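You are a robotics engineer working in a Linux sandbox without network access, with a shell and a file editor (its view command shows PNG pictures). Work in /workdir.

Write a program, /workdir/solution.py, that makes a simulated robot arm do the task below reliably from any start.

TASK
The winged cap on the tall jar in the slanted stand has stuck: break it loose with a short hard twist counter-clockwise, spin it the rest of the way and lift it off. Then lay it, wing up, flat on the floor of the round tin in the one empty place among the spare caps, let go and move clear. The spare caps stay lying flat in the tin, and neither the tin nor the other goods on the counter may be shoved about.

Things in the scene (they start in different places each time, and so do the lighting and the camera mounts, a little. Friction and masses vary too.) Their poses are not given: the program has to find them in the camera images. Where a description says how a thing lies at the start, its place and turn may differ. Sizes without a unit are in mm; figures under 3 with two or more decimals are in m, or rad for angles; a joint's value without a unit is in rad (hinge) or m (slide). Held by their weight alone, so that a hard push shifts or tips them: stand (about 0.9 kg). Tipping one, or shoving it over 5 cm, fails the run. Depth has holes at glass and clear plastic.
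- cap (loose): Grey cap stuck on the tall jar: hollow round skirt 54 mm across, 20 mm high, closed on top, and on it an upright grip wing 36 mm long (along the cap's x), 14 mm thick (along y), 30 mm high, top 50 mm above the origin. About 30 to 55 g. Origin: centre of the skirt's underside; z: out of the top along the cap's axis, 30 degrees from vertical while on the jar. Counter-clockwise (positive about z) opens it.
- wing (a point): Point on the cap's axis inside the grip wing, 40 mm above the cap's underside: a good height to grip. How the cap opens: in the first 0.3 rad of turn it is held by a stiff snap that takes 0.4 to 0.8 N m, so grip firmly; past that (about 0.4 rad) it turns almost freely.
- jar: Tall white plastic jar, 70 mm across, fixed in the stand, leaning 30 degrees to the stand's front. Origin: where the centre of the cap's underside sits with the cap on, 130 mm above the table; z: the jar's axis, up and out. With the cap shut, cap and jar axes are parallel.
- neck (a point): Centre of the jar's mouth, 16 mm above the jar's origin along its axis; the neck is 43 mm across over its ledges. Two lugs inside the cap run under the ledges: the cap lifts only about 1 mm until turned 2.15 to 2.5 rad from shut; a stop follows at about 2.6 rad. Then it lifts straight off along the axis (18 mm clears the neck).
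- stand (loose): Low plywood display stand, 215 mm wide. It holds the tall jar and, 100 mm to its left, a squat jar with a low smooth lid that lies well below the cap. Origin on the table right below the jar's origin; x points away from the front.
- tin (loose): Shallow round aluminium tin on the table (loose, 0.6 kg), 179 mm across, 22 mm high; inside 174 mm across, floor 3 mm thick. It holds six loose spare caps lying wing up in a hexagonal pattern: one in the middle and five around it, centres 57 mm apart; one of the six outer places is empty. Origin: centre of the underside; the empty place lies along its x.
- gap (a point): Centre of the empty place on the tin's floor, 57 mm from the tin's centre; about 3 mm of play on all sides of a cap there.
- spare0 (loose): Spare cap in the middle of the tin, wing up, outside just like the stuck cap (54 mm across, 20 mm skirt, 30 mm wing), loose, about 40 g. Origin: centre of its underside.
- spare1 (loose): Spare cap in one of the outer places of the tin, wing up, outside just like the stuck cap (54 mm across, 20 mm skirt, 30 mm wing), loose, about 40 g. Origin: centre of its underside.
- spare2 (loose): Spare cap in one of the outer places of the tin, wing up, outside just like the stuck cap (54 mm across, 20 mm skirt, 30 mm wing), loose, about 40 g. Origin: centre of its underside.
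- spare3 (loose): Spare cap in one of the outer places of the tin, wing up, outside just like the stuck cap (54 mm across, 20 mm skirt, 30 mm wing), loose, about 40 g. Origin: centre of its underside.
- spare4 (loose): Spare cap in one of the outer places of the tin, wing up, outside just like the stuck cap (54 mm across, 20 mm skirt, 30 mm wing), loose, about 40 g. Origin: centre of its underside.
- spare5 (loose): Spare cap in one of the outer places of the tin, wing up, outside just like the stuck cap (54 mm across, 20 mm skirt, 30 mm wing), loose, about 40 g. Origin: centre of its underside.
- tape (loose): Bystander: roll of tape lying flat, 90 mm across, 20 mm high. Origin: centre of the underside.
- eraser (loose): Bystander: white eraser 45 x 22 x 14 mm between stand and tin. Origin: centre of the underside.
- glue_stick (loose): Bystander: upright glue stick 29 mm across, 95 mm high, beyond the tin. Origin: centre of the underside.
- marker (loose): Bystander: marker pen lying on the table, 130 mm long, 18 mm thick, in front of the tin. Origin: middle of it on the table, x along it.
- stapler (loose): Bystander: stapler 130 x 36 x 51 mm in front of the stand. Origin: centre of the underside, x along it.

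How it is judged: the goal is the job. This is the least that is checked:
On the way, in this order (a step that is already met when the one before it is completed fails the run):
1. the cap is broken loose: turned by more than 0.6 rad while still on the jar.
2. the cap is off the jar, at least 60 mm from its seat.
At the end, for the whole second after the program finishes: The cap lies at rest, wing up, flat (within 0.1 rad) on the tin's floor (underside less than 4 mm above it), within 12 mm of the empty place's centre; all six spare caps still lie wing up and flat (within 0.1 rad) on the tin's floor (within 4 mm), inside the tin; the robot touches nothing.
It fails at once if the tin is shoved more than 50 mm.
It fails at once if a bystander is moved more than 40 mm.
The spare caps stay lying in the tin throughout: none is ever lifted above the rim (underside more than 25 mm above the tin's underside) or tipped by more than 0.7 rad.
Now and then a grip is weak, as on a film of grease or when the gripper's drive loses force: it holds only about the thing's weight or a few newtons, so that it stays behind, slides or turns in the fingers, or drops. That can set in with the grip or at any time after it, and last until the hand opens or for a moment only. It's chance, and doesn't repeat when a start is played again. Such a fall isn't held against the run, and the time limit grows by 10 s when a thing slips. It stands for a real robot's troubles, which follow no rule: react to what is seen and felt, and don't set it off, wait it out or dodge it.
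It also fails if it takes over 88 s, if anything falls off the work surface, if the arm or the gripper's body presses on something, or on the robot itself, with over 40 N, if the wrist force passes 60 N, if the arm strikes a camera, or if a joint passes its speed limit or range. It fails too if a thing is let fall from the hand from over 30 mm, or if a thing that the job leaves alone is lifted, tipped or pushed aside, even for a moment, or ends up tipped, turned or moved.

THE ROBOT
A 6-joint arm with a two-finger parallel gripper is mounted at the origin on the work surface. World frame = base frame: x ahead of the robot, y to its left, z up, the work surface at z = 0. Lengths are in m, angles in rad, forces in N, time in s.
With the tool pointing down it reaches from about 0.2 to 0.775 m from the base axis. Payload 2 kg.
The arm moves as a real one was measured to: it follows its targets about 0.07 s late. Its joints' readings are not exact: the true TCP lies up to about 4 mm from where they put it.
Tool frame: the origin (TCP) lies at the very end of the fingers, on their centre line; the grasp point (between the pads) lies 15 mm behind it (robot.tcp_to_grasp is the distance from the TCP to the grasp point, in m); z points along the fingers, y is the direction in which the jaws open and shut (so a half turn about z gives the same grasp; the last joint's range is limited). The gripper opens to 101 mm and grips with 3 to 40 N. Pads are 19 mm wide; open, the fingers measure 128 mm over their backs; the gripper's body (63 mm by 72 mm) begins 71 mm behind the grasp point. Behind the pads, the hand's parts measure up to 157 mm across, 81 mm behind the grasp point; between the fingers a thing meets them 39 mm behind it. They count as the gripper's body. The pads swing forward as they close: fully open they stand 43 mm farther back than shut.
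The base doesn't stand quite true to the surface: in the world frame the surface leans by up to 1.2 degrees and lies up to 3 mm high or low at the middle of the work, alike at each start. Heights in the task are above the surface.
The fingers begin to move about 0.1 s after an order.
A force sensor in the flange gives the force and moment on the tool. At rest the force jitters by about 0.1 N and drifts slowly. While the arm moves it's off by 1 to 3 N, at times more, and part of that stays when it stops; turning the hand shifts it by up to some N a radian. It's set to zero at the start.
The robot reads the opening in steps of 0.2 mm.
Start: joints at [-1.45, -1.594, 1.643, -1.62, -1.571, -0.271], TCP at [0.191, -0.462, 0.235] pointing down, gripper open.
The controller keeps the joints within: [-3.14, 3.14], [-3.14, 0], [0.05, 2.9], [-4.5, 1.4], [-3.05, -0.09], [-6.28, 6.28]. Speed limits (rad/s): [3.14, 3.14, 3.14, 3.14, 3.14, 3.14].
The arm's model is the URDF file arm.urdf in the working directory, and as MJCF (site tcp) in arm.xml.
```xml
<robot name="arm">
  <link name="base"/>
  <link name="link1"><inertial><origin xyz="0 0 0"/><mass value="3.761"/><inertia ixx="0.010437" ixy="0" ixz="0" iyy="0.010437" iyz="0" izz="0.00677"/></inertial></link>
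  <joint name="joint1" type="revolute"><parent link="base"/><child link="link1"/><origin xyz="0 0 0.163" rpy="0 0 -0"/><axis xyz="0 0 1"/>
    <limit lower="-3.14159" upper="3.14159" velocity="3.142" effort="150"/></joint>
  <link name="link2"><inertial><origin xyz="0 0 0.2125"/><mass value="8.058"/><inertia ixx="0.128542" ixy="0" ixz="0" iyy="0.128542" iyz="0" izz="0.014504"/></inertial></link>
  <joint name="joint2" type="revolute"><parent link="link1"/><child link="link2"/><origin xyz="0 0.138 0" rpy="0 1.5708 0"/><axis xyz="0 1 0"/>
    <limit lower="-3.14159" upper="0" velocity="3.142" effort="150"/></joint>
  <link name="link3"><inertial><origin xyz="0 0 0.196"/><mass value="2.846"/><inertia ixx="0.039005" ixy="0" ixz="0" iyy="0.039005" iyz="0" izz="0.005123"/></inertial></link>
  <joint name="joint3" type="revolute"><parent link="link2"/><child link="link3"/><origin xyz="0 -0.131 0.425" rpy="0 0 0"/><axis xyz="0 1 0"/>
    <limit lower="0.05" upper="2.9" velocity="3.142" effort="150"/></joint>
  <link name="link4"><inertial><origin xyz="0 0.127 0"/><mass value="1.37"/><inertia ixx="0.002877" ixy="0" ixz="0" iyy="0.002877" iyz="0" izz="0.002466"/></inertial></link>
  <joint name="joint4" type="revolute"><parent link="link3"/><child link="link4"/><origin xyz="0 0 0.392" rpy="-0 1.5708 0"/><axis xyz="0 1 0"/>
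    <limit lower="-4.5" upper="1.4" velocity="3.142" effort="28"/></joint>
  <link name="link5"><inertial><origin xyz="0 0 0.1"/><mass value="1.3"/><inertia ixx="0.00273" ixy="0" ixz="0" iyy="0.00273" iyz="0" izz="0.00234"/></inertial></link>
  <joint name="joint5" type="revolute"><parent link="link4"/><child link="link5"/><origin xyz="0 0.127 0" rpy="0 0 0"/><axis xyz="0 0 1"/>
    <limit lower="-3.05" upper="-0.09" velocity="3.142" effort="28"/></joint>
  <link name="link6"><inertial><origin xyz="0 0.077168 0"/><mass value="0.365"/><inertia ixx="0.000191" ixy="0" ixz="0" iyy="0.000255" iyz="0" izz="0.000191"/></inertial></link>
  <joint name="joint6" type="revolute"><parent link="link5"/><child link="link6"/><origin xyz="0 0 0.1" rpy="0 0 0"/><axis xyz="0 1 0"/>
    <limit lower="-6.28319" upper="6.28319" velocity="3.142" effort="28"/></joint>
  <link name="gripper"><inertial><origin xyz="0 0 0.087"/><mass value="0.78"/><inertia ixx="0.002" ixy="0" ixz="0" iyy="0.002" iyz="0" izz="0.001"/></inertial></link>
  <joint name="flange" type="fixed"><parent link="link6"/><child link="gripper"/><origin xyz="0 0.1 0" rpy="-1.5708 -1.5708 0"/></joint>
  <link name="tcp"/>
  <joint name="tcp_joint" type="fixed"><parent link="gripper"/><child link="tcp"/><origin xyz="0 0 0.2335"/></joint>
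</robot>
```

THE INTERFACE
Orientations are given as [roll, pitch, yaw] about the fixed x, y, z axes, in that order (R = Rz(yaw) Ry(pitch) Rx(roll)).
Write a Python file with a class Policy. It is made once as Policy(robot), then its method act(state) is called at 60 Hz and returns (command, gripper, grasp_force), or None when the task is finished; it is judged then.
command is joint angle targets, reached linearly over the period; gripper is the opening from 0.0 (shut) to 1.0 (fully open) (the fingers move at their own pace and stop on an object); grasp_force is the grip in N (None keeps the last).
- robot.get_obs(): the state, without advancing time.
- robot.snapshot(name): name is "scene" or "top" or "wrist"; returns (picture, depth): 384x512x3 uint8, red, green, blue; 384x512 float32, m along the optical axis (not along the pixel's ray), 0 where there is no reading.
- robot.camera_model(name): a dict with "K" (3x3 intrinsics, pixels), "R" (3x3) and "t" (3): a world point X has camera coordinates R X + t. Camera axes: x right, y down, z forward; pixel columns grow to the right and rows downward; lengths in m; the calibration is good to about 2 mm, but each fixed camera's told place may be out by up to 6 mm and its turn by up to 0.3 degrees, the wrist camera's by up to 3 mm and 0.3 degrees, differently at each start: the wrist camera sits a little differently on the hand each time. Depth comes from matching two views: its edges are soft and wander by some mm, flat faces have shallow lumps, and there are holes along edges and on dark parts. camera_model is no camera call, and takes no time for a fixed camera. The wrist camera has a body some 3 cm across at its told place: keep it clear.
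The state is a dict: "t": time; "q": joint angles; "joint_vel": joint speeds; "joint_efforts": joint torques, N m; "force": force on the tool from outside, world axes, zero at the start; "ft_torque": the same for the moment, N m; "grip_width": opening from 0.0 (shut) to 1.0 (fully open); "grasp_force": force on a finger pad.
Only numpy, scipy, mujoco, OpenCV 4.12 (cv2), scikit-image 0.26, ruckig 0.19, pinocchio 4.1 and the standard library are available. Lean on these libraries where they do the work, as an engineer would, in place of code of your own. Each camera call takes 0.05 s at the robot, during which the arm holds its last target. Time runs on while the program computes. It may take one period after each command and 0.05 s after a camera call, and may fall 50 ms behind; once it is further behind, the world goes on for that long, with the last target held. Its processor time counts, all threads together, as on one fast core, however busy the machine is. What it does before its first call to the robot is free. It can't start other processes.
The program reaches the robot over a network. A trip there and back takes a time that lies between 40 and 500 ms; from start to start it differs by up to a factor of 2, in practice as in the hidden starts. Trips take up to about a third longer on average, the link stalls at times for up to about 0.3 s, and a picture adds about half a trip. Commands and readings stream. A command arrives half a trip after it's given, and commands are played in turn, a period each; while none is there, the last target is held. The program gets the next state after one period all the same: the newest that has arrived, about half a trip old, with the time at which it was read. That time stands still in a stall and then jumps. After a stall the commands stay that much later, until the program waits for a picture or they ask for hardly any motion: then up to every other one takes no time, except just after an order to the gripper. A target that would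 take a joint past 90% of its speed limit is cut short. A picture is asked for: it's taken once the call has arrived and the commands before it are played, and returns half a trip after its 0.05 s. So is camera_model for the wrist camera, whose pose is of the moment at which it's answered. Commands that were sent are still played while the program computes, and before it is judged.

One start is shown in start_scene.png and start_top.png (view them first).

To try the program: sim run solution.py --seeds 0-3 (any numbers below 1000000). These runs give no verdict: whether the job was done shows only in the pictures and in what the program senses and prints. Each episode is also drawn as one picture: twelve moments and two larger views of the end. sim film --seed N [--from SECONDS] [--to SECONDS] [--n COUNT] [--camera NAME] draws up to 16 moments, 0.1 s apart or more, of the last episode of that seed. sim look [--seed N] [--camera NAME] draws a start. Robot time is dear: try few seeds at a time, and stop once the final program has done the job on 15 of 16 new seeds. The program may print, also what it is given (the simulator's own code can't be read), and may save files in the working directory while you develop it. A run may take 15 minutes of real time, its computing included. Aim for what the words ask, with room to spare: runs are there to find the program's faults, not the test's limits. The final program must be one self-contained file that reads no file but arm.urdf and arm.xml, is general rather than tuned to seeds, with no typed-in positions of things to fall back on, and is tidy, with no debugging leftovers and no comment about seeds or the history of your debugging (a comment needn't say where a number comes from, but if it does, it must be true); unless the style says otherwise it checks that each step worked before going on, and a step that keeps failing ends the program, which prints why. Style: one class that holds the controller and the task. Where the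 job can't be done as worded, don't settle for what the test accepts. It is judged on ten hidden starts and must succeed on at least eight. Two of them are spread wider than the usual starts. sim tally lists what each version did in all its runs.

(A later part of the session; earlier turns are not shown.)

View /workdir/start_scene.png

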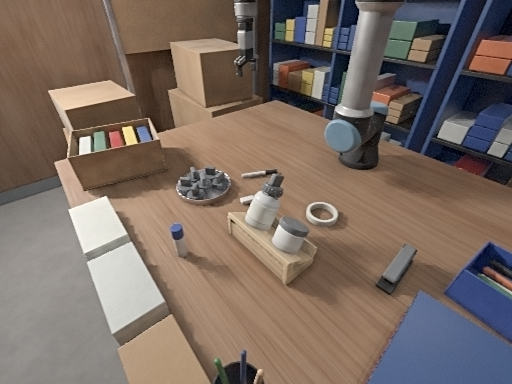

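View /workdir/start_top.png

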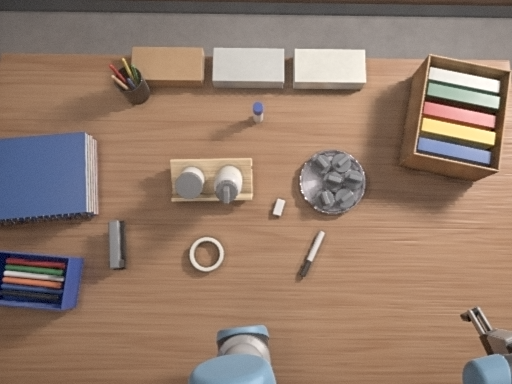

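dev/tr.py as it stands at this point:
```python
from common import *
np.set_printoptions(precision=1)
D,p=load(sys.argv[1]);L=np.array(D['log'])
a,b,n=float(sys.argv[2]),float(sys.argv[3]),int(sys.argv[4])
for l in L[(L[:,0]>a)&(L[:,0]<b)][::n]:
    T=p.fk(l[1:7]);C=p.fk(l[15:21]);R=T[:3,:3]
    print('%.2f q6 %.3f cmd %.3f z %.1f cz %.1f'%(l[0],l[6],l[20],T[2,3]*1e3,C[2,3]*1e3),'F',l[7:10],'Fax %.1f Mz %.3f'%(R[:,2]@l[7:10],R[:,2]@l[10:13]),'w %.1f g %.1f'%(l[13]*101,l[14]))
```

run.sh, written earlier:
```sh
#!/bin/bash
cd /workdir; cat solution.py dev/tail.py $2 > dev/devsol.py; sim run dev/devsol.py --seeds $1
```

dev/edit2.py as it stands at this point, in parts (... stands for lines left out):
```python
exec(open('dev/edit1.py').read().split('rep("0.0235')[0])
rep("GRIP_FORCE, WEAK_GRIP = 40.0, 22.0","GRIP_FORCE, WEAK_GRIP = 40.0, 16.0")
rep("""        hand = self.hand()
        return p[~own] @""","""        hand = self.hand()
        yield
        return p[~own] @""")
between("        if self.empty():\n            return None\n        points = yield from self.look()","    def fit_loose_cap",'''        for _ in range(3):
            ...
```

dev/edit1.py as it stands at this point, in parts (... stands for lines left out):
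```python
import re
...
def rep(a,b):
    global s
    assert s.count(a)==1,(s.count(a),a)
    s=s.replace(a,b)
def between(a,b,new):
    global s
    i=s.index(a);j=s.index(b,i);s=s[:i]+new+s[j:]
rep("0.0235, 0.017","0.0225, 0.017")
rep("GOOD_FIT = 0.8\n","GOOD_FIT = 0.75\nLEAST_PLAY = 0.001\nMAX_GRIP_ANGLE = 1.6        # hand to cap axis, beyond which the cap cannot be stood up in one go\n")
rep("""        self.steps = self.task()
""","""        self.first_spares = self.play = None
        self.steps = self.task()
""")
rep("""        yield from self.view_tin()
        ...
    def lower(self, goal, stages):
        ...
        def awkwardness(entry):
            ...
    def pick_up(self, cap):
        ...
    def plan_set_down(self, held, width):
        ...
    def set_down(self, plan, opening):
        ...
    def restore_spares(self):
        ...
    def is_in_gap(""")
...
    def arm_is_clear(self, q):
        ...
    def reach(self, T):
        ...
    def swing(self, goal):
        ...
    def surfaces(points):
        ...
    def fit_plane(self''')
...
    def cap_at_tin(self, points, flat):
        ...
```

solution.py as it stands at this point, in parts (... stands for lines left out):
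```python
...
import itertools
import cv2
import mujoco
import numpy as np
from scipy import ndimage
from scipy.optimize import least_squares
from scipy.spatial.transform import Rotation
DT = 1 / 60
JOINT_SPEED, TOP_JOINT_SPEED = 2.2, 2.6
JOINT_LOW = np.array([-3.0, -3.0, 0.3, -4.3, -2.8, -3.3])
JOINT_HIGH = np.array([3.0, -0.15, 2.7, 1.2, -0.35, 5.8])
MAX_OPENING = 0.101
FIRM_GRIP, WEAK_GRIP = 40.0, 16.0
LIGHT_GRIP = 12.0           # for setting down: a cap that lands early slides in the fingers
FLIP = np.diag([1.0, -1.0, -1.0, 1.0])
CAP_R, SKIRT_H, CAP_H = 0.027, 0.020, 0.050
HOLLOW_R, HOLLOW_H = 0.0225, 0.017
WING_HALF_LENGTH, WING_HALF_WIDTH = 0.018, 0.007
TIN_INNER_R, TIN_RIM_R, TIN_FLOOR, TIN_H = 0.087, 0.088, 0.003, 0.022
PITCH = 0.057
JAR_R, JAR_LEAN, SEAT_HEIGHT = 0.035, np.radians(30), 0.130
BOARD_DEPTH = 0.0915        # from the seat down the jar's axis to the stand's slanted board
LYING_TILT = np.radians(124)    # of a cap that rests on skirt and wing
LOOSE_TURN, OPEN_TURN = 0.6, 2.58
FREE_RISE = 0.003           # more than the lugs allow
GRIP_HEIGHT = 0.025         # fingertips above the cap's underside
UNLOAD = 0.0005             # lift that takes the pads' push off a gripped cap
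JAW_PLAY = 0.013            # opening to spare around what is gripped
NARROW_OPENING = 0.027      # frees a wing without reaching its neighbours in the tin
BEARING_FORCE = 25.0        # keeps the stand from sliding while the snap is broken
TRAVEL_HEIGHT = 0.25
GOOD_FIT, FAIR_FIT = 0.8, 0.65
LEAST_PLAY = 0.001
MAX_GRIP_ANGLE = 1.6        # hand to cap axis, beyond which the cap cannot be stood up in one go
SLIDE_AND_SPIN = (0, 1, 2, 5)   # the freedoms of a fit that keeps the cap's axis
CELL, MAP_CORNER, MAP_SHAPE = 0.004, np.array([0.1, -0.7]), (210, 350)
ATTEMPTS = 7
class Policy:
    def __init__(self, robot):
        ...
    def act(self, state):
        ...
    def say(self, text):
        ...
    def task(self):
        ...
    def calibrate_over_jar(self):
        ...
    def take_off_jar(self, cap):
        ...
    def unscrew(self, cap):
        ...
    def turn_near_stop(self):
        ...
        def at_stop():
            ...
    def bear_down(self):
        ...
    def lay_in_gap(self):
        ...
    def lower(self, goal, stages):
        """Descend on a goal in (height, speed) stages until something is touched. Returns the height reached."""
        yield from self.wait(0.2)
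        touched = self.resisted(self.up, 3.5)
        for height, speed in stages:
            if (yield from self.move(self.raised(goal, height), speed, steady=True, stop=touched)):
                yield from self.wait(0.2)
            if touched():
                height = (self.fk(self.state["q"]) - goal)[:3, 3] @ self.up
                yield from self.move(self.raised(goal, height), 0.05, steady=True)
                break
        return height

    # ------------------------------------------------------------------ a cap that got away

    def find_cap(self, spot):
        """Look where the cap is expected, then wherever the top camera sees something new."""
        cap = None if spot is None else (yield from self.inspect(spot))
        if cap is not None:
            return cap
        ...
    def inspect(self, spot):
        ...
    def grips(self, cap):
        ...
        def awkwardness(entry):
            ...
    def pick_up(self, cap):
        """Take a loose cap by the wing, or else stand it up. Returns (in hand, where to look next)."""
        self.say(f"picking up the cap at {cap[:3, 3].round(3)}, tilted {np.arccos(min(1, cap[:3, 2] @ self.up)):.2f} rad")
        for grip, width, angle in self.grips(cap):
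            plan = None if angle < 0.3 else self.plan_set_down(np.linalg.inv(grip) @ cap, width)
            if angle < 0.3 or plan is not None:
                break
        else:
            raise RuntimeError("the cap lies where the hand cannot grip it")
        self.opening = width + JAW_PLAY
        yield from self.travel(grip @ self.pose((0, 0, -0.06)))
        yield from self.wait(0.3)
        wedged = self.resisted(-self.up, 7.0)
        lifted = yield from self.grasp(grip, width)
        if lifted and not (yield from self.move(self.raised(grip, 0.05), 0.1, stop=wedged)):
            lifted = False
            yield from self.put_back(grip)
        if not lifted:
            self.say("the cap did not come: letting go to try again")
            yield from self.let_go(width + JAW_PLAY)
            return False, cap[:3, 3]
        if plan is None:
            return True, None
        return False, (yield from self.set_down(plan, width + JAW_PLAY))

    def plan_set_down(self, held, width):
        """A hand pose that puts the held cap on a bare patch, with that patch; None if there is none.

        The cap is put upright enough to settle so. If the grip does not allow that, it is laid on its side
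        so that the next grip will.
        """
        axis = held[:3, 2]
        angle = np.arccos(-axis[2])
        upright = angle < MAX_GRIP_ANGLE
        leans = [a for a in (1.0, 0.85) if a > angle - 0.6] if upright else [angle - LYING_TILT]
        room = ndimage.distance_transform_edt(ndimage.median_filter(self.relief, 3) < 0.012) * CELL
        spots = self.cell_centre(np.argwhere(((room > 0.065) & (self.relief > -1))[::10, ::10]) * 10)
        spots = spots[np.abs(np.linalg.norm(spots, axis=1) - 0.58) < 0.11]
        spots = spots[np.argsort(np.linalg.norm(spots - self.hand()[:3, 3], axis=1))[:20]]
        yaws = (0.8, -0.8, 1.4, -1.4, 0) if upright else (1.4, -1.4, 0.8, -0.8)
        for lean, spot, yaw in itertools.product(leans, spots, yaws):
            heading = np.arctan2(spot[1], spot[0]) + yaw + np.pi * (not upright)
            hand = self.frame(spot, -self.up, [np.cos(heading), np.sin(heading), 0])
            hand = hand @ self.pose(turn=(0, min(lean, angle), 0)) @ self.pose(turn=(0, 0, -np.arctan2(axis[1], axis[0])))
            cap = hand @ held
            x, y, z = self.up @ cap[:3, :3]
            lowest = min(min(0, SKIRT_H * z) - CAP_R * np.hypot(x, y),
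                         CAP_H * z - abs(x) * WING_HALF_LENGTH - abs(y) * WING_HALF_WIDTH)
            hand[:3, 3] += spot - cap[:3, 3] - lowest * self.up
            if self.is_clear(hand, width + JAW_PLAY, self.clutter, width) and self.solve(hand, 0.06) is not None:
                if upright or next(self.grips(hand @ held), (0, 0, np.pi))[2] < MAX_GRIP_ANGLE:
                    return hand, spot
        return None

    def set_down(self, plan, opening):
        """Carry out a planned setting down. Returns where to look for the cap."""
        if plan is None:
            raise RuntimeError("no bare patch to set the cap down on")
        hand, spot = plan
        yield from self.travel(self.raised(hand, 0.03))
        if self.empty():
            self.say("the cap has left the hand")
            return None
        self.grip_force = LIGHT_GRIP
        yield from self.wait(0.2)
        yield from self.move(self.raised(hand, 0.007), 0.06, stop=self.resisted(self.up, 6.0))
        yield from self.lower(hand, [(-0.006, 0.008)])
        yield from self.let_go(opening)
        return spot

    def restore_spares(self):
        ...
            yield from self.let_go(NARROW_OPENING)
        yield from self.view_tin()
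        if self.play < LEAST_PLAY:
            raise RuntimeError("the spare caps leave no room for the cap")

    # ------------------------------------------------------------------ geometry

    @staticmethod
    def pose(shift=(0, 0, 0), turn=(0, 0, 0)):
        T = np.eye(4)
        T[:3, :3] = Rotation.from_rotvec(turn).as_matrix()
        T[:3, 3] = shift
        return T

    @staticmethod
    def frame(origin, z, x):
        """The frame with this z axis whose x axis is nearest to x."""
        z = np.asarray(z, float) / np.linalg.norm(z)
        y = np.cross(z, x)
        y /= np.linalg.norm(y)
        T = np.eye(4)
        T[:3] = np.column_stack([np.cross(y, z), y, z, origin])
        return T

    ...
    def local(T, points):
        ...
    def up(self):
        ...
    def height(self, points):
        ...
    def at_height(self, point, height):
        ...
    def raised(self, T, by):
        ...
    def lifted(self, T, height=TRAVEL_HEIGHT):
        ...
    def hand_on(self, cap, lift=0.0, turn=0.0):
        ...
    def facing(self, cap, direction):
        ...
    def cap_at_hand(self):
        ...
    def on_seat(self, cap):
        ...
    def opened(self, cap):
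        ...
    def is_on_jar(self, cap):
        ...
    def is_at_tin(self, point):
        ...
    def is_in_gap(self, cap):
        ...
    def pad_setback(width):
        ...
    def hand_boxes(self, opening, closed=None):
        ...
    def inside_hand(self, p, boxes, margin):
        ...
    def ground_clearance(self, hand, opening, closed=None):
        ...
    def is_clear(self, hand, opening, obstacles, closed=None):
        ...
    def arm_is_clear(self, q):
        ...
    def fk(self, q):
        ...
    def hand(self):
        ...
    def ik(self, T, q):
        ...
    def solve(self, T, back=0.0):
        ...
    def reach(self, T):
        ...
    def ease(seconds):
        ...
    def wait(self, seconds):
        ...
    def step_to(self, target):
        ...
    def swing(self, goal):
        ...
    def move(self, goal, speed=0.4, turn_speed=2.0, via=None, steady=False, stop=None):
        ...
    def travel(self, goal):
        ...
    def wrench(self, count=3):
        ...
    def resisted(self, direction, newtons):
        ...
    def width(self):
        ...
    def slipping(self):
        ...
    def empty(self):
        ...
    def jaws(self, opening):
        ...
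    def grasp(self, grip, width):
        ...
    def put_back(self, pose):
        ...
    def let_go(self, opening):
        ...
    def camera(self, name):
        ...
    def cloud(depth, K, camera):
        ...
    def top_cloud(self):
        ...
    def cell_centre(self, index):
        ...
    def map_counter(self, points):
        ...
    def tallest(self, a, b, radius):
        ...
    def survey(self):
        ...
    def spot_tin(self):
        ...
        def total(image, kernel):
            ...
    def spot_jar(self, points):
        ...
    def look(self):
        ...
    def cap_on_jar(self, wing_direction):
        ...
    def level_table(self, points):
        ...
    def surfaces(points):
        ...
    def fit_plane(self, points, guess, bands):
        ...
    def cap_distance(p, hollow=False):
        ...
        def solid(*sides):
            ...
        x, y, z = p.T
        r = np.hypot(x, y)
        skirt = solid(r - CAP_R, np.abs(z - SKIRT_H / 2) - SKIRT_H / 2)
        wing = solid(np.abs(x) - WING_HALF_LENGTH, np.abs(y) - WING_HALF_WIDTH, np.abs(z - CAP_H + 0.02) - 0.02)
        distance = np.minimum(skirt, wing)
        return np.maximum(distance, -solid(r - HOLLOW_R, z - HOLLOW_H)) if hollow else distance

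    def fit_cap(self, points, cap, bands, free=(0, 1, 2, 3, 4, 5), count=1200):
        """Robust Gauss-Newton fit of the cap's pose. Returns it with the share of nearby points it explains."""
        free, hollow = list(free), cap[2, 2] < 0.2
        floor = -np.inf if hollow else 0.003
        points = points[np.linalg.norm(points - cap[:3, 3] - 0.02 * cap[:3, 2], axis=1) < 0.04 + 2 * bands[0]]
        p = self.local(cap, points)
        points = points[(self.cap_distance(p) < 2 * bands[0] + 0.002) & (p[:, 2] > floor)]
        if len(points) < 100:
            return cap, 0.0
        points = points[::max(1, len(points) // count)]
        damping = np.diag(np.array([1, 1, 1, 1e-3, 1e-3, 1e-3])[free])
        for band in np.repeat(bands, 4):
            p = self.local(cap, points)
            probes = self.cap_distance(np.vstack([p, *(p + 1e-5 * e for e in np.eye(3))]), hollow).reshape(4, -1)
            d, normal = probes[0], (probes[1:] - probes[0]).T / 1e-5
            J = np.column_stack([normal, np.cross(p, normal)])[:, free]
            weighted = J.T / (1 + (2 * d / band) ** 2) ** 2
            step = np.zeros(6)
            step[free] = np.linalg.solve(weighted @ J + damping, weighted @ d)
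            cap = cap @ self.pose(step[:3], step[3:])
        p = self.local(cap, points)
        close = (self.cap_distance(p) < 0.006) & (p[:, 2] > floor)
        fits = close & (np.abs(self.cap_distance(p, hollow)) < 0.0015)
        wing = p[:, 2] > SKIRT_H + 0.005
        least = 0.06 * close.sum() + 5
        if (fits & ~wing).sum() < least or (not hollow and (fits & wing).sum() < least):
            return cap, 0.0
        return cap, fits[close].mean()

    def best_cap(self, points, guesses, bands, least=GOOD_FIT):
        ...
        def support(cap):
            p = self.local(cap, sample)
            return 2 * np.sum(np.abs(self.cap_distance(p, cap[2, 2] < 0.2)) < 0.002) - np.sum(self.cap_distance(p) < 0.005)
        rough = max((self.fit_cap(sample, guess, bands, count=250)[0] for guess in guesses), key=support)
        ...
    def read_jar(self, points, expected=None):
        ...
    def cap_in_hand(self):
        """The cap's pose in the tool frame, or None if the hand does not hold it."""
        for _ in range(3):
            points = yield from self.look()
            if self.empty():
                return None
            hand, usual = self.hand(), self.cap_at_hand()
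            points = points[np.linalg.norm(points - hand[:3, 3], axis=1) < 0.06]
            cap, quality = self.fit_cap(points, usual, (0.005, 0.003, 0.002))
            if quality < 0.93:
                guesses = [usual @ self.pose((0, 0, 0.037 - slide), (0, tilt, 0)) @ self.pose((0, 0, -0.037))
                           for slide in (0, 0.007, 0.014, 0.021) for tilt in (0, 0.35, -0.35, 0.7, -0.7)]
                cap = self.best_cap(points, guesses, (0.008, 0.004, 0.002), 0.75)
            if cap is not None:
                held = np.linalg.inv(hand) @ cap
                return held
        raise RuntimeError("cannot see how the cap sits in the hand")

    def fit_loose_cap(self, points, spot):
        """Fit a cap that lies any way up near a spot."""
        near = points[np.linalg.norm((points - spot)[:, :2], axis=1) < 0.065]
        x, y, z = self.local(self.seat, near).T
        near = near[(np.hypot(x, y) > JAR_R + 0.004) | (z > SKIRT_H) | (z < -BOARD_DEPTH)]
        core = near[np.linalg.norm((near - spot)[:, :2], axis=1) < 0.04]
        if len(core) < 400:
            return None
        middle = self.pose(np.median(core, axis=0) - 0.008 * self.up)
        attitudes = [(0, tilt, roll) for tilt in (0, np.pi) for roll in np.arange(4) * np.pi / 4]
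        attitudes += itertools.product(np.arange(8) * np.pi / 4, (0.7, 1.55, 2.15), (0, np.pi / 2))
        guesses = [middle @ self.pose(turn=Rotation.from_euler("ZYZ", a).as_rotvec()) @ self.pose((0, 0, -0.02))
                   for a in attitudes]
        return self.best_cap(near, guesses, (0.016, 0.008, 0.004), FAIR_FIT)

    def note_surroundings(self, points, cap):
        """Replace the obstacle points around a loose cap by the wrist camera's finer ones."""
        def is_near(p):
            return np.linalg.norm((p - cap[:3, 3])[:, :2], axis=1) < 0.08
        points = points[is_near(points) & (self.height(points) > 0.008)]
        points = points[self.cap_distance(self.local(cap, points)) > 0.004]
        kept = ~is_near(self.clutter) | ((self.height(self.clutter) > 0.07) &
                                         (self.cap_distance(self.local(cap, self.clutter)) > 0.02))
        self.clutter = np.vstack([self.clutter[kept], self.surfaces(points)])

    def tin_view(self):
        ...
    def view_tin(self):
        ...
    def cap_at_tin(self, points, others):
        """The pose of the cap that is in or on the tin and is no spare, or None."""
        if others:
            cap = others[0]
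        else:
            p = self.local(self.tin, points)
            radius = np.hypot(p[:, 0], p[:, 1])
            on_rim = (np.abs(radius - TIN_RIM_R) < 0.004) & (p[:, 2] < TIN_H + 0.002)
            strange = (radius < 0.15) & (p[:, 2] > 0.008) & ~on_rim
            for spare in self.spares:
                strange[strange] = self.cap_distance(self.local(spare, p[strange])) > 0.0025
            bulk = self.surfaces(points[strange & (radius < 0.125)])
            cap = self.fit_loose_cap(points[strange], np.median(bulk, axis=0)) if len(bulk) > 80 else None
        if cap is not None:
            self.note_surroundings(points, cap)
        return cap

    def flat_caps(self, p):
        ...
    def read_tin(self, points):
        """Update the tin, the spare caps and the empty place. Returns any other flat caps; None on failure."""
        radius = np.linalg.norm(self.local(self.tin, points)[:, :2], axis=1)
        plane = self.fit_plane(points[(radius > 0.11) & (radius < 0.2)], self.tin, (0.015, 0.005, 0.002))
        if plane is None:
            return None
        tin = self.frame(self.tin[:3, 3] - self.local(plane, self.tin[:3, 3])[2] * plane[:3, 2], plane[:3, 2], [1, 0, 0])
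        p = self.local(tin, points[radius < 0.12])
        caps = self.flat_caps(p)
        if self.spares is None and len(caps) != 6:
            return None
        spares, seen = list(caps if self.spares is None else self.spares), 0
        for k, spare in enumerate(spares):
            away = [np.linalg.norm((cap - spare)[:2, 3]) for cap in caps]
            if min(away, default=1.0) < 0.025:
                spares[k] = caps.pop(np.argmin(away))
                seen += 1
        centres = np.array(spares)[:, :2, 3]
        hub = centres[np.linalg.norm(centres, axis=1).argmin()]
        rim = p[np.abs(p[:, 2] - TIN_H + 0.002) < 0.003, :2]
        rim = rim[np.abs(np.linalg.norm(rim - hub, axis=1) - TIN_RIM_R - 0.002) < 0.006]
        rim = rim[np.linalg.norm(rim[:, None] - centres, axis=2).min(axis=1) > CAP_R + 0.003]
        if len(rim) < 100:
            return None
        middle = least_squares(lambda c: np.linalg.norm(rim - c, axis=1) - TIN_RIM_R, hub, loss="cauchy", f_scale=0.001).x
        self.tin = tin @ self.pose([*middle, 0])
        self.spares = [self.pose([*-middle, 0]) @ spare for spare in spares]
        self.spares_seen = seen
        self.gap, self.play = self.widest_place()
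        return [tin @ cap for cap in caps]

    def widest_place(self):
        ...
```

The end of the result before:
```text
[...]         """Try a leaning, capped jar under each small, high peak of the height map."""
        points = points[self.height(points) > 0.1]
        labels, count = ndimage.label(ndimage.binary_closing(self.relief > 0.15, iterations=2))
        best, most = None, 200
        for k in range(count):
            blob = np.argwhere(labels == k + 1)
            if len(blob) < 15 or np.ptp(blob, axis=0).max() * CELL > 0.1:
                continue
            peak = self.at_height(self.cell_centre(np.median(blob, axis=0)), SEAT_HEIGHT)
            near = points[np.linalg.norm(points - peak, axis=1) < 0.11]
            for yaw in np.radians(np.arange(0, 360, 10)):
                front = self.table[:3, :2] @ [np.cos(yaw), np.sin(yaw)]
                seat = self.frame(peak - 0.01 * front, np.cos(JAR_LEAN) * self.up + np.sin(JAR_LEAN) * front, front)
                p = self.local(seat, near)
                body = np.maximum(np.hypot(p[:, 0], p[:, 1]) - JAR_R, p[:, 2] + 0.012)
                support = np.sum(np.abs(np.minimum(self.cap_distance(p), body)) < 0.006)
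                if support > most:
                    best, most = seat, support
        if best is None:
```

```bash
cd /workdir; cat > dev/edit5.py <<'E'
exec(open('dev/edit1.py').read().split('rep("0.0235')[0])
between("        for height, speed in stages:","    # ------------------------------------------------------------------ a cap that",'''        for height, speed in stages:
            arrived = False
            while not arrived:
                arrived = yield from self.move(self.raised(goal, height), speed, steady=True, stop=touched)
                yield from self.wait(0.2)
                if touched():
                    height = (self.fk(self.state["q"]) - goal)[:3, 3] @ self.up
                    yield from self.move(self.raised(goal, height), 0.05, steady=True)
                    return height
        return height

''')
rep("""                held = np.linalg.inv(hand) @ cap
                return held
""","""                return np.linalg.inv(hand) @ cap
""")
rep("""        self.say(f"picking up the cap at {cap[:3, 3].round(3)}, tilted {np.arccos(min(1, cap[:3, 2] @ self.up)):.2f} rad")
""","""        tilt = np.arccos(np.clip(cap[:3, 2] @ self.up, -1, 1))
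        self.say(f"picking up the cap at {cap[:3, 3].round(3)}, tilted {tilt:.2f} rad")
""")
rep("""            hand = hand @ self.pose(turn=(0, min(lean, angle), 0)) @ self.pose(turn=(0, 0, -np.arctan2(axis[1], axis[0])))
""","""            hand = hand @ self.pose(turn=(0, min(lean, angle), 0)) @ spin
""")
rep("""        upright = angle < MAX_GRIP_ANGLE
""","""        spin = self.pose(turn=(0, 0, -np.arctan2(axis[1], axis[0])))
        upright = angle < MAX_GRIP_ANGLE
""")
rep("""            return 2 * np.sum(np.abs(self.cap_distance(p, cap[2, 2] < 0.2)) < 0.002) - np.sum(self.cap_distance(p) < 0.005)
""","""            fitting = np.abs(self.cap_distance(p, self.shows_hollow(cap))) < 0.002
            return 2 * fitting.sum() - np.sum(self.cap_distance(p) < 0.005)
""")
rep("list(free), cap[2, 2] < 0.2","list(free), self.shows_hollow(cap)")
rep("""    def fit_cap(self""",'''    @staticmethod
    def shows_hollow(cap):
        return cap[2, 2] < 0.2

    def fit_cap(self''')
rep("""        tin = self.frame(self.tin[:3, 3] - self.local(plane, self.tin[:3, 3])[2] * plane[:3, 2], plane[:3, 2], [1, 0, 0])
""","""        origin = self.tin[:3, 3] - self.local(plane, self.tin[:3, 3])[2] * plane[:3, 2]
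        tin = self.frame(origin, plane[:3, 2], [1, 0, 0])
""")
rep("""        middle = least_squares(lambda c: np.linalg.norm(rim - c, axis=1) - TIN_RIM_R, hub, loss="cauchy", f_scale=0.001).x
""","""        middle = least_squares(lambda c: np.linalg.norm(rim - c, axis=1) - TIN_RIM_R, hub,
                               loss="cauchy", f_scale=0.001).x
""")
rep("""        near = near[(np.hypot(x, y) > JAR_R + 0.004) | (z > SKIRT_H) | (z < -BOARD_DEPTH)]
""","""        near = near[(np.hypot(x, y) > JAR_R + 0.004) | (z > SKIRT_H) | (z < -BOARD_DEPTH)]
        near = self.without_spares(near)
""")
rep('''"""Fit a cap that lies any way up near a spot."""''','''"""Fit a cap that lies any way up near a spot, leaving out the points of the jar and the spare caps."""''')
rep("""            strange = (radius < 0.15) & (p[:, 2] > 0.008) & ~on_rim
            for spare in self.spares:
                strange[strange] = self.cap_distance(self.local(spare, p[strange])) > 0.0025
            bulk = self.surfaces(points[strange & (radius < 0.125)])
            cap = self.fit_loose_cap(points[strange], np.median(bulk, axis=0)) if len(bulk) > 80 else None
""","""            raised = (p[:, 2] > 0.008) & ~on_rim
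            bulk = self.surfaces(self.without_spares(points[raised & (radius < 0.125)]))
            cap = self.fit_loose_cap(points[raised], np.median(bulk, axis=0)) if len(bulk) > 80 else None
""")
rep("""    def note_surroundings(""",'''    def without_spares(self, points):
        for spare in self.spares:
            points = points[self.cap_distance(self.local(self.tin @ spare, points)) > 0.0025]
        return points

    def note_surroundings(''')
rep("""            raise RuntimeError("no bare patch to set the cap down on")
""","""            raise RuntimeError("no bare patch to set the cap down on")
""")
open('solution.py','w').write(s)
E
python dev/edit5.py; python -m pyflakes solution.py 2>/dev/null
cat > dev/fault.py <<'E'


_B2 = Policy
FAULTS = {2192: ('over', 'off'), 3472: ('under', 'drop', 0.72), 1186: ('drop', 0.58), 1064: ('drop', 0.2), 2889: ('drop', 0.95), 3040: ('drop', 0.75)}
class Policy(_B2):
    _t0 = None; _f = ()
    def survey(s):
        global OPEN_TURN
        super().survey(); s._f = FAULTS.get(int(abs(s._D['cm_top']['t'][0]) * 1e5 % 10000), ()); print('faults', s._f)
        if 'over' in s._f: OPEN_TURN = 2.72
        if 'under' in s._f: OPEN_TURN = 2.25
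    def say(s, t):
        if t == 'off the jar' and s._t0 is None:
            if 'drop' in s._f: s._t0 = s.state['t'] + s._f[-1]
            if 'off' in s._f: s.gap = s.gap + [0.004, 0.005]
        super().say(t)
    def lower(s, g, st):
        h = yield from super().lower(g, st); s.say(f'   lowered {h:.4f} g {s.state["grasp_force"]:.1f}'); return h
    def act(s, st):
        out = super().act(st)
        if out is not None and s._t0 and s._t0 < st['t'] < s._t0 + 0.15: out = (out[0], 0.2, out[2])
        return out
E
dev/run.sh 0-4,10 dev/fault.py | grep -v printed
```

```text
seed 0: ran (43.08 s, 0.17 s of it while the program computed)
  peaks (forces smoothed over 0.04 s; joint_speed as a share of its limit): {'wrist_N': 26.91, 'joint_speed': 0.7}
    faults ('over', 'off')
    [ 12.9 s] broken loose
    [ 15.9 s] the cap is still held: feeling for the stop
    [ 18.8 s] the cap does not lift: letting go to try again
    [ 24.8 s] the cap is still held: feeling for the stop
    [ 28.4 s] off the jar
    [ 32.4 s]    lowered 0.0182 g 15.5
    [ 32.4 s] the cap caught on the way down: measuring again
    [ 39.0 s]    lowered 0.0000 g 12.5
    [ 41.7 s] done: the cap lies flat among the six spare caps
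    dump 2192
seed 1: stopped at 43.89 s: the force at the wrist passed 60 N (43.89 s, 0.51 s of it while the program computed)
  peaks (forces smoothed over 0.04 s; joint_speed as a share of its limit): {'wrist_N': 60.34, 'joint_speed': 0.71}
    faults ('under', 'drop', 0.72)
    [ 13.2 s] broken loose
    [ 16.6 s] off the jar
    [ 18.2 s] the cap has left the hand
    [ 18.2 s] searching for the cap
    [ 21.6 s] picking up the cap at [ 0.529 -0.201  0.045], tilted 2.18 rad
    [ 32.1 s]    lowered 0.0057 g 16.5
    [ 36.2 s] picking up the cap at [ 0.492 -0.298  0.01 ], tilted 0.01 rad
seed 2: stopped at 88.00 s: out of time (88.0 s, 1.2 s of it while the program computed)
  peaks (forces smoothed over 0.04 s; joint_speed as a share of its limit): {'wrist_N': 26.17, 'joint_speed': 0.7}
    faults ('drop', 0.58)
    [ 12.4 s] broken loose
    [ 15.9 s] off the jar
    [ 17.5 s] the cap has left the hand
    [ 17.5 s] searching for the cap
    [ 20.9 s] picking up the cap at [ 0.49  -0.192  0.039], tilted 1.63 rad
    [ 32.7 s]    lowered -0.0036 g 16.2
    [ 36.7 s] picking up the cap at [ 0.582 -0.299  0.01 ], tilted 0.00 rad
    [ 45.0 s]    lowered -0.0005 g 15.0
    [ 48.6 s] picking up the cap at [ 0.579 -0.3    0.01 ], tilted 0.01 rad
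    [ 56.5 s]    lowered -0.0005 g 13.7
    [ 60.0 s] picking up the cap at [ 0.579 -0.3    0.01 ], tilted 0.01 rad
    [ 67.9 s]    lowered -0.0004 g 13.7
    [ 71.3 s] picking up the cap at [ 0.579 -0.3    0.01 ], tilted 0.01 rad
    [ 79.3 s]    lowered -0.0005 g 14.3
    [ 82.8 s] picking up the cap at [ 0.579 -0.3    0.01 ], tilted 0.00 rad
seed 3: ran (78.16 s, 1.04 s of it while the program computed)
  peaks (forces smoothed over 0.04 s; joint_speed as a share of its limit): {'wrist_N': 26.41, 'joint_speed': 0.69}
    faults ('drop', 0.95)
    [ 12.7 s] broken loose
    [ 16.2 s] off the jar
    [ 18.1 s] the cap has left the hand
    [ 18.1 s] searching for the cap
    [ 21.4 s] picking up the cap at [ 0.549 -0.207  0.046], tilted 2.00 rad
    [ 30.3 s]    lowered -0.0026 g 14.2
    [ 34.0 s] picking up the cap at [ 0.467 -0.266  0.045], tilted 2.18 rad
    [ 47.5 s]    lowered -0.0056 g 15.7
    [ 51.7 s] picking up the cap at [ 0.46  -0.265  0.008], tilted 0.01 rad
    [ 55.1 s] the cap did not come: letting go to try again
    [ 57.8 s] picking up the cap at [ 0.46  -0.265  0.009], tilted 0.00 rad
    [ 61.4 s] the cap did not come: letting go to try again
    [ 64.1 s] picking up the cap at [ 0.46  -0.265  0.008], tilted 0.01 rad
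    [ 74.1 s]    lowered -0.0007 g 8.2
    [ 76.7 s] done: the cap lies flat among the six spare caps
    dump 2889
seed 4: stopped at 88.00 s: out of time (88.0 s, 1.1 s of it while the program computed)
  peaks (forces smoothed over 0.04 s; joint_speed as a share of its limit): {'wrist_N': 24.76, 'joint_speed': 0.71}
    faults ('drop', 0.2)
    [ 12.8 s] broken loose
    [ 16.3 s] off the jar
    [ 17.4 s] the cap has left the hand
    [ 17.4 s] searching for the cap
    [ 21.4 s] picking up the cap at [0.667 0.101 0.05 ], tilted 3.14 rad
    [ 31.8 s]    lowered -0.0008 g 14.8
    [ 35.5 s] picking up the cap at [0.56  0.156 0.032], tilted 2.18 rad
    [ 46.5 s]    lowered -0.0001 g 16.3
    [ 50.7 s] picking up the cap at [ 0.501  0.133 -0.003], tilted 0.00 rad
    [ 60.1 s]    lowered -0.0004 g 14.0
    [ 63.5 s] picking up the cap at [ 0.46   0.1   -0.003], tilted 0.00 rad
    [ 71.3 s]    lowered -0.0002 g 14.0
    [ 74.8 s] picking up the cap at [ 0.46   0.1   -0.003], tilted 0.00 rad
    [ 82.8 s]    lowered -0.0001 g 13.3
    [ 86.2 s] picking up the cap at [ 0.46   0.1   -0.003], tilted 0.00 rad
seed 10: ran (68.45 s, 0.73 s of it while the program computed)
  peaks (forces smoothed over 0.04 s; joint_speed as a share of its limit): {'wrist_N': 26.35, 'joint_speed': 0.7}
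    faults ('drop', 0.75)
    [ 13.0 s] broken loose
    [ 16.5 s] off the jar
    [ 18.1 s] the cap has left the hand
    [ 18.1 s] searching for the cap
    [ 21.5 s] picking up the cap at [ 0.561 -0.115  0.05 ], tilted 2.55 rad
    [ 33.0 s]    lowered -0.0053 g 15.8
    [ 36.7 s] picking up the cap at [ 0.619 -0.219  0.041], tilted 2.17 rad
    [ 50.3 s]    lowered -0.0060 g 15.6
    [ 54.3 s] picking up the cap at [ 0.629 -0.208  0.007], tilted 0.01 rad
    [ 64.3 s]    lowered -0.0004 g 13.3
    [ 67.0 s] done: the cap lies flat among the six spare caps
    dump 3040
seed 0 drawn, picture: /workdir/pics/film_42_0.png
seed 1 drawn, picture: /workdir/pics/film_42_1.png
seed 2 drawn, picture: /workdir/pics/film_42_2.png
seed 3 drawn, picture: /workdir/pics/film_42_3.png
seed 4 drawn, picture: /workdir/pics/film_42_4.png
seed 10 drawn, picture: /workdir/pics/film_42_10.png
6 run
```

```bash
cd /workdir; sim film --seed 1 --from 38.4 --to 43.9 --n 12 --camera wrist; python dev/tr.py 2192 15 19 10;python dev/tr.py 2192 24.8 27.5 10; python dev/tr.py 2889 54 55.3 8;python dev/tr.py 2889 60 61.6 8; python dev/tr.py 2192 31 33 8
```

```text
picture: /workdir/pics/part_0_1.png
15.02 q6 0.734 cmd 0.734 z 153.4 cz 153.7 F [-1.9 -1.5 -0.9] Fax 0.1 Mz 0.428 w 12.7 g 35.8
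15.19 q6 0.735 cmd 0.735 z 153.7 cz 155.4 F [-1.1 -0.9 -4.7] Fax 3.7 Mz 0.306 w 12.7 g 34.8
15.36 q6 0.735 cmd 0.736 z 154.6 cz 155.9 F [-1.8 -0.9 -9.8] Fax 7.7 Mz 0.160 w 12.7 g 34.9
15.70 q6 0.736 cmd 0.735 z 154.9 cz 155.2 F [-2.3 -0.9 -9.5] Fax 7.2 Mz 0.149 w 12.7 g 35.0
15.87 q6 0.735 cmd 0.734 z 154.4 cz 153.6 F [-5.2 -0.7 -4.7] Fax 1.7 Mz 0.126 w 12.7 g 35.7
16.03 q6 0.734 cmd 0.755 z 153.7 cz 153.1 F [-7.8 -0.6  4.3] Fax -7.4 Mz 0.090 w 12.7 g 36.9
16.19 q6 0.756 cmd 0.829 z 153.6 cz 153.1 F [-7.1 -0.1  4.1] Fax -7.0 Mz -0.022 w 12.7 g 36.9
16.36 q6 0.825 cmd 0.834 z 153.6 cz 153.1 F [-8.   0.7  4.3] Fax -7.7 Mz -0.021 w 12.7 g 36.8
16.52 q6 0.834 cmd 0.834 z 153.6 cz 153.1 F [-7.4  1.4  4. ] Fax -7.2 Mz -0.030 w 12.7 g 36.9
16.70 q6 0.833 cmd 0.814 z 153.5 cz 153.1 F [-7.4  1.5  3.7] Fax -7.0 Mz -0.023 w 12.7 g 36.9
16.87 q6 0.814 cmd 0.789 z 153.6 cz 153.1 F [-4.9  0.7  3.6] Fax -5.6 Mz 0.014 w 12.7 g 36.6
17.03 q6 0.789 cmd 0.764 z 153.7 cz 153.1 F [-4.7  0.5  4.2] Fax -6.0 Mz 0.017 w 12.7 g 36.5
17.19 q6 0.765 cmd 0.740 z 153.7 cz 153.1 F [-4.5  0.6  2.9] Fax -4.7 Mz 0.015 w 12.7 g 36.5
17.36 q6 0.740 cmd 0.715 z 153.6 cz 153.1 F [-6.2 -0.   3.1] Fax -5.7 Mz 0.070 w 12.7 g 36.7
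17.53 q6 0.715 cmd 0.736 z 153.6 cz 153.1 F [-6.6 -0.2  1.9] Fax -4.8 Mz 0.279 w 12.7 g 37.0
17.69 q6 0.736 cmd 0.801 z 153.6 cz 153.1 F [-7.7  1.5  3.5] Fax -7.0 Mz 0.009 w 12.7 g 36.7
17.86 q6 0.797 cmd 0.803 z 153.5 cz 153.1 F [-7.5  1.9  3.4] Fax -6.8 Mz -0.019 w 12.7 g 36.8
18.02 q6 0.803 cmd 0.803 z 153.5 cz 153.4 F [-6.9  1.3  4.3] Fax -7.2 Mz -0.026 w 12.7 g 36.8
18.19 q6 0.803 cmd 0.804 z 153.7 cz 154.9 F [-2.8 -0.5 -2.2] Fax 0.6 Mz -0.006 w 12.7 g 35.8
18.37 q6 0.804 cmd 0.804 z 154.9 cz 154.9 F [-2.5 -1.3 -2.3] Fax 0.9 Mz 0.002 w 12.7 g 35.7
18.72 q6 0.804 cmd 0.803 z 154.9 cz 153.7 F [-2.3 -1.1 -1.9] Fax 0.7 Mz 0.014 w 12.7 g 35.7
18.88 q6 0.803 cmd 0.803 z 153.6 cz 153.1 F [-1.6 -0.9 -2.1] Fax 1.2 Mz 0.008 w 12.7 g 35.7
24.82 q6 0.660 cmd 0.660 z 153.8 cz 152.6 F [-6.  -0.1 -1.4] Fax -1.7 Mz 0.127 w 12.7 g 35.9
24.98 q6 0.661 cmd 0.714 z 153.2 cz 152.6 F [-8.7 -1.3  5.7] Fax -9.1 Mz 0.090 w 12.7 g 36.9
25.14 q6 0.712 cmd 0.760 z 153.1 cz 152.6 F [-8.7 -0.1  5.4] Fax -9.0 Mz -0.030 w 12.7 g 36.8
25.31 q6 0.758 cmd 0.760 z 153.1 cz 152.6 F [-8.5  0.5  5.9] Fax -9.3 Mz -0.038 w 12.7 g 36.8
25.48 q6 0.760 cmd 0.755 z 153.1 cz 152.6 F [-8.5  0.6  5.6] Fax -9.1 Mz -0.029 w 12.7 g 36.7
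25.64 q6 0.755 cmd 0.730 z 153.1 cz 152.6 F [-7.9  0.9  5.2] Fax -8.5 Mz 0.006 w 12.7 g 36.7
25.82 q6 0.730 cmd 0.705 z 153.2 cz 152.6 F [-6.4  0.7  4.6] Fax -7.2 Mz 0.016 w 12.7 g 36.4
25.98 q6 0.706 cmd 0.680 z 153.2 cz 152.6 F [-5.7  0.4  5.1] Fax -7.3 Mz 0.021 w 12.7 g 36.4
26.14 q6 0.681 cmd 0.655 z 153.2 cz 152.6 F [-5.1 -0.1  3.3] Fax -5.4 Mz 0.032 w 12.7 g 36.4
26.32 q6 0.655 cmd 0.636 z 153.2 cz 152.6 F [-7.2  0.3  3.8] Fax -6.8 Mz 0.171 w 12.7 g 36.7
26.48 q6 0.639 cmd 0.694 z 153.2 cz 152.6 F [-7.6 -0.   4.2] Fax -7.4 Mz 0.300 w 12.7 g 37.0
26.64 q6 0.691 cmd 0.728 z 153.2 cz 152.6 F [-8.4  0.7  4.6] Fax -8.3 Mz -0.031 w 12.7 g 36.7
26.81 q6 0.727 cmd 0.728 z 153.1 cz 152.6 F [-8.  -0.2  5.1] Fax -8.4 Mz -0.021 w 12.7 g 36.7
26.92 q6 0.728 cmd 0.728 z 153.1 cz 153.6 F [-8.2 -0.2  5. ] Fax -8.4 Mz -0.026 w 12.7 g 36.7
27.15 q6 0.728 cmd 0.729 z 153.1 cz 155.2 F [-8.1 -0.2  5.1] Fax -8.4 Mz -0.021 w 12.7 g 36.7
27.32 q6 0.728 cmd 0.729 z 153.4 cz 156.2 F [-2.3 -0.5 -3.1] Fax 1.6 Mz 0.002 w 12.7 g 35.4
54.01 q6 0.244 cmd 0.244 z 62.6 cz 55.2 F [-1.  -0.7 -0. ] Fax 0.0 Mz 0.016 w 27.0 g 0.0
54.14 q6 0.244 cmd 0.244 z 57.9 cz 46.1 F [-0.4 -0.2  0. ] Fax 0.0 Mz 0.005 w 27.0 g 0.0
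54.27 q6 0.244 cmd 0.244 z 49.4 cz 38.0 F [ 0.  -0.5  0.1] Fax -0.1 Mz -0.006 w 27.0 g 0.0
54.42 q6 0.244 cmd 0.243 z 40.2 cz 33.9 F [ 0.   0.2 -1.1] Fax 1.1 Mz 0.006 w 27.0 g 0.0
54.54 q6 0.244 cmd 0.243 z 34.9 cz 33.5 F [ 0.  -0.1 -1.6] Fax 1.7 Mz -0.006 w 27.0 g 0.0
54.67 q6 0.243 cmd 0.243 z 33.4 cz 33.5 F [-0.4 -0.4  0.4] Fax -0.4 Mz 0.004 w 27.0 g 0.0
54.81 q6 0.243 cmd 0.243 z 33.5 cz 33.5 F [-0.6 -0.5  0.1] Fax -0.1 Mz 0.002 w 15.6 g 0.0
54.94 q6 0.243 cmd 0.243 z 33.7 cz 33.5 F [-1.2 -0.6  3. ] Fax -3.0 Mz 0.005 w 12.7 g 35.1
55.08 q6 0.243 cmd 0.243 z 33.5 cz 33.5 F [-0.9 -0.2 -0.2] Fax 0.2 Mz 0.009 w 13.8 g 5.6
55.21 q6 0.243 cmd 0.243 z 33.5 cz 33.5 F [-0.5 -0.2 -0.2] Fax 0.2 Mz 0.003 w 13.8 g 4.8
60.01 q6 0.260 cmd 0.260 z 63.4 cz 63.2 F [-0.4 -0.5 -0.6] Fax 0.6 Mz 0.002 w 27.0 g 0.0
60.14 q6 0.260 cmd 0.260 z 63.4 cz 59.7 F [-0.  -0.1 -0.1] Fax 0.1 Mz 0.005 w 27.0 g 0.0
60.27 q6 0.260 cmd 0.260 z 61.1 cz 52.0 F [-0.4  0.9 -1. ] Fax 1.0 Mz -0.006 w 27.0 g 0.0
60.41 q6 0.260 cmd 0.259 z 54.5 cz 42.8 F [-0.9 -0.7 -0.1] Fax 0.1 Mz 0.002 w 27.0 g 0.0
60.54 q6 0.259 cmd 0.259 z 45.4 cz 36.0 F [ 0.5 -0.   0.3] Fax -0.3 Mz -0.004 w 27.0 g 0.0
60.67 q6 0.259 cmd 0.259 z 37.7 cz 33.6 F [ 0.2 -0.2 -0.7] Fax 0.7 Mz -0.001 w 27.0 g 0.0
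60.80 q6 0.259 cmd 0.259 z 34.0 cz 33.5 F [-0.5 -0.3  0.2] Fax -0.2 Mz 0.008 w 27.0 g 0.0
60.94 q6 0.259 cmd 0.259 z 33.4 cz 33.5 F [-0.5 -0.5  0.3] Fax -0.2 Mz 0.010 w 26.6 g 0.0
61.08 q6 0.259 cmd 0.259 z 33.8 cz 33.5 F [-1.   0.3  4.4] Fax -4.4 Mz -0.002 w 12.7 g 35.1
61.21 q6 0.259 cmd 0.259 z 33.8 cz 33.5 F [-0.9 -0.6  3. ] Fax -2.9 Mz -0.007 w 12.7 g 35.0
61.33 q6 0.259 cmd 0.259 z 33.5 cz 33.5 F [-0.8 -0.3  0.4] Fax -0.4 Mz 0.000 w 13.8 g 3.6
61.48 q6 0.259 cmd 0.259 z 33.5 cz 33.5 F [-0.8 -0.2  0.5] Fax -0.5 Mz 0.004 w 13.8 g 3.3
31.01 q6 -0.537 cmd -0.538 z 102.2 cz 85.6 F [-6.  -2.5  0.4] Fax -0.3 Mz -0.053 w 13.6 g 12.0
31.13 q6 -0.538 cmd -0.538 z 92.1 cz 64.2 F [-5.6 -2.8  1.5] Fax -1.4 Mz -0.043 w 13.6 g 12.0
31.27 q6 -0.538 cmd -0.538 z 69.2 cz 61.6 F [-5.9 -2.  -2.8] Fax 2.9 Mz -0.054 w 13.6 g 12.1
31.40 q6 -0.538 cmd -0.538 z 61.2 cz 61.6 F [-6.6 -2.2 -0.6] Fax 0.7 Mz -0.058 w 13.6 g 12.1
31.54 q6 -0.539 cmd -0.539 z 61.4 cz 60.4 F [-6.8 -2.2 -0. ] Fax 0.1 Mz -0.053 w 13.6 g 12.1
31.67 q6 -0.538 cmd -0.539 z 60.8 cz 59.1 F [-6.5 -2.4 -0.2] Fax 0.3 Mz -0.064 w 13.6 g 12.1
31.80 q6 -0.539 cmd -0.539 z 59.4 cz 57.8 F [-6.5 -2.8  0.2] Fax -0.1 Mz -0.054 w 13.6 g 12.1
31.82 q6 -0.539 cmd -0.539 z 59.3 cz 56.4 F [-6.3 -2.4  0.2] Fax -0.2 Mz -0.050 w 13.6 g 12.1
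32.08 q6 -0.539 cmd -0.539 z 58.1 cz 55.1 F [-6.1 -2.3  1. ] Fax -1.0 Mz -0.055 w 13.6 g 12.2
32.20 q6 -0.539 cmd -0.539 z 57.5 cz 54.4 F [-7.1 -2.7  5.9] Fax -5.9 Mz -0.078 w 13.6 g 12.5
32.33 q6 -0.539 cmd -0.539 z 56.9 cz 54.4 F [-8.5 -3.5 12.3] Fax -12.2 Mz -0.111 w 13.6 g 13.6
32.48 q6 -0.539 cmd -0.539 z 56.2 cz 57.3 F [-8.6 -4.1 15.7] Fax -15.7 Mz -0.113 w 13.6 g 16.1
32.61 q6 -0.539 cmd -0.538 z 57.0 cz 67.1 F [-7.4 -3.3  4.4] Fax -4.3 Mz -0.065 w 13.6 g 12.1
32.73 q6 -0.539 cmd -0.538 z 59.4 cz 86.0 F [-6.2 -1.8 -1.3] Fax 1.3 Mz -0.049 w 13.6 g 11.4
32.88 q6 -0.538 cmd -0.537 z 74.0 cz 100.3 F [-6.5 -3.3 -2. ] Fax 2.1 Mz -0.060 w 13.6 g 11.4
```

View /workdir/pics/part_0_1.png

View /workdir/pics/film_42_2.png

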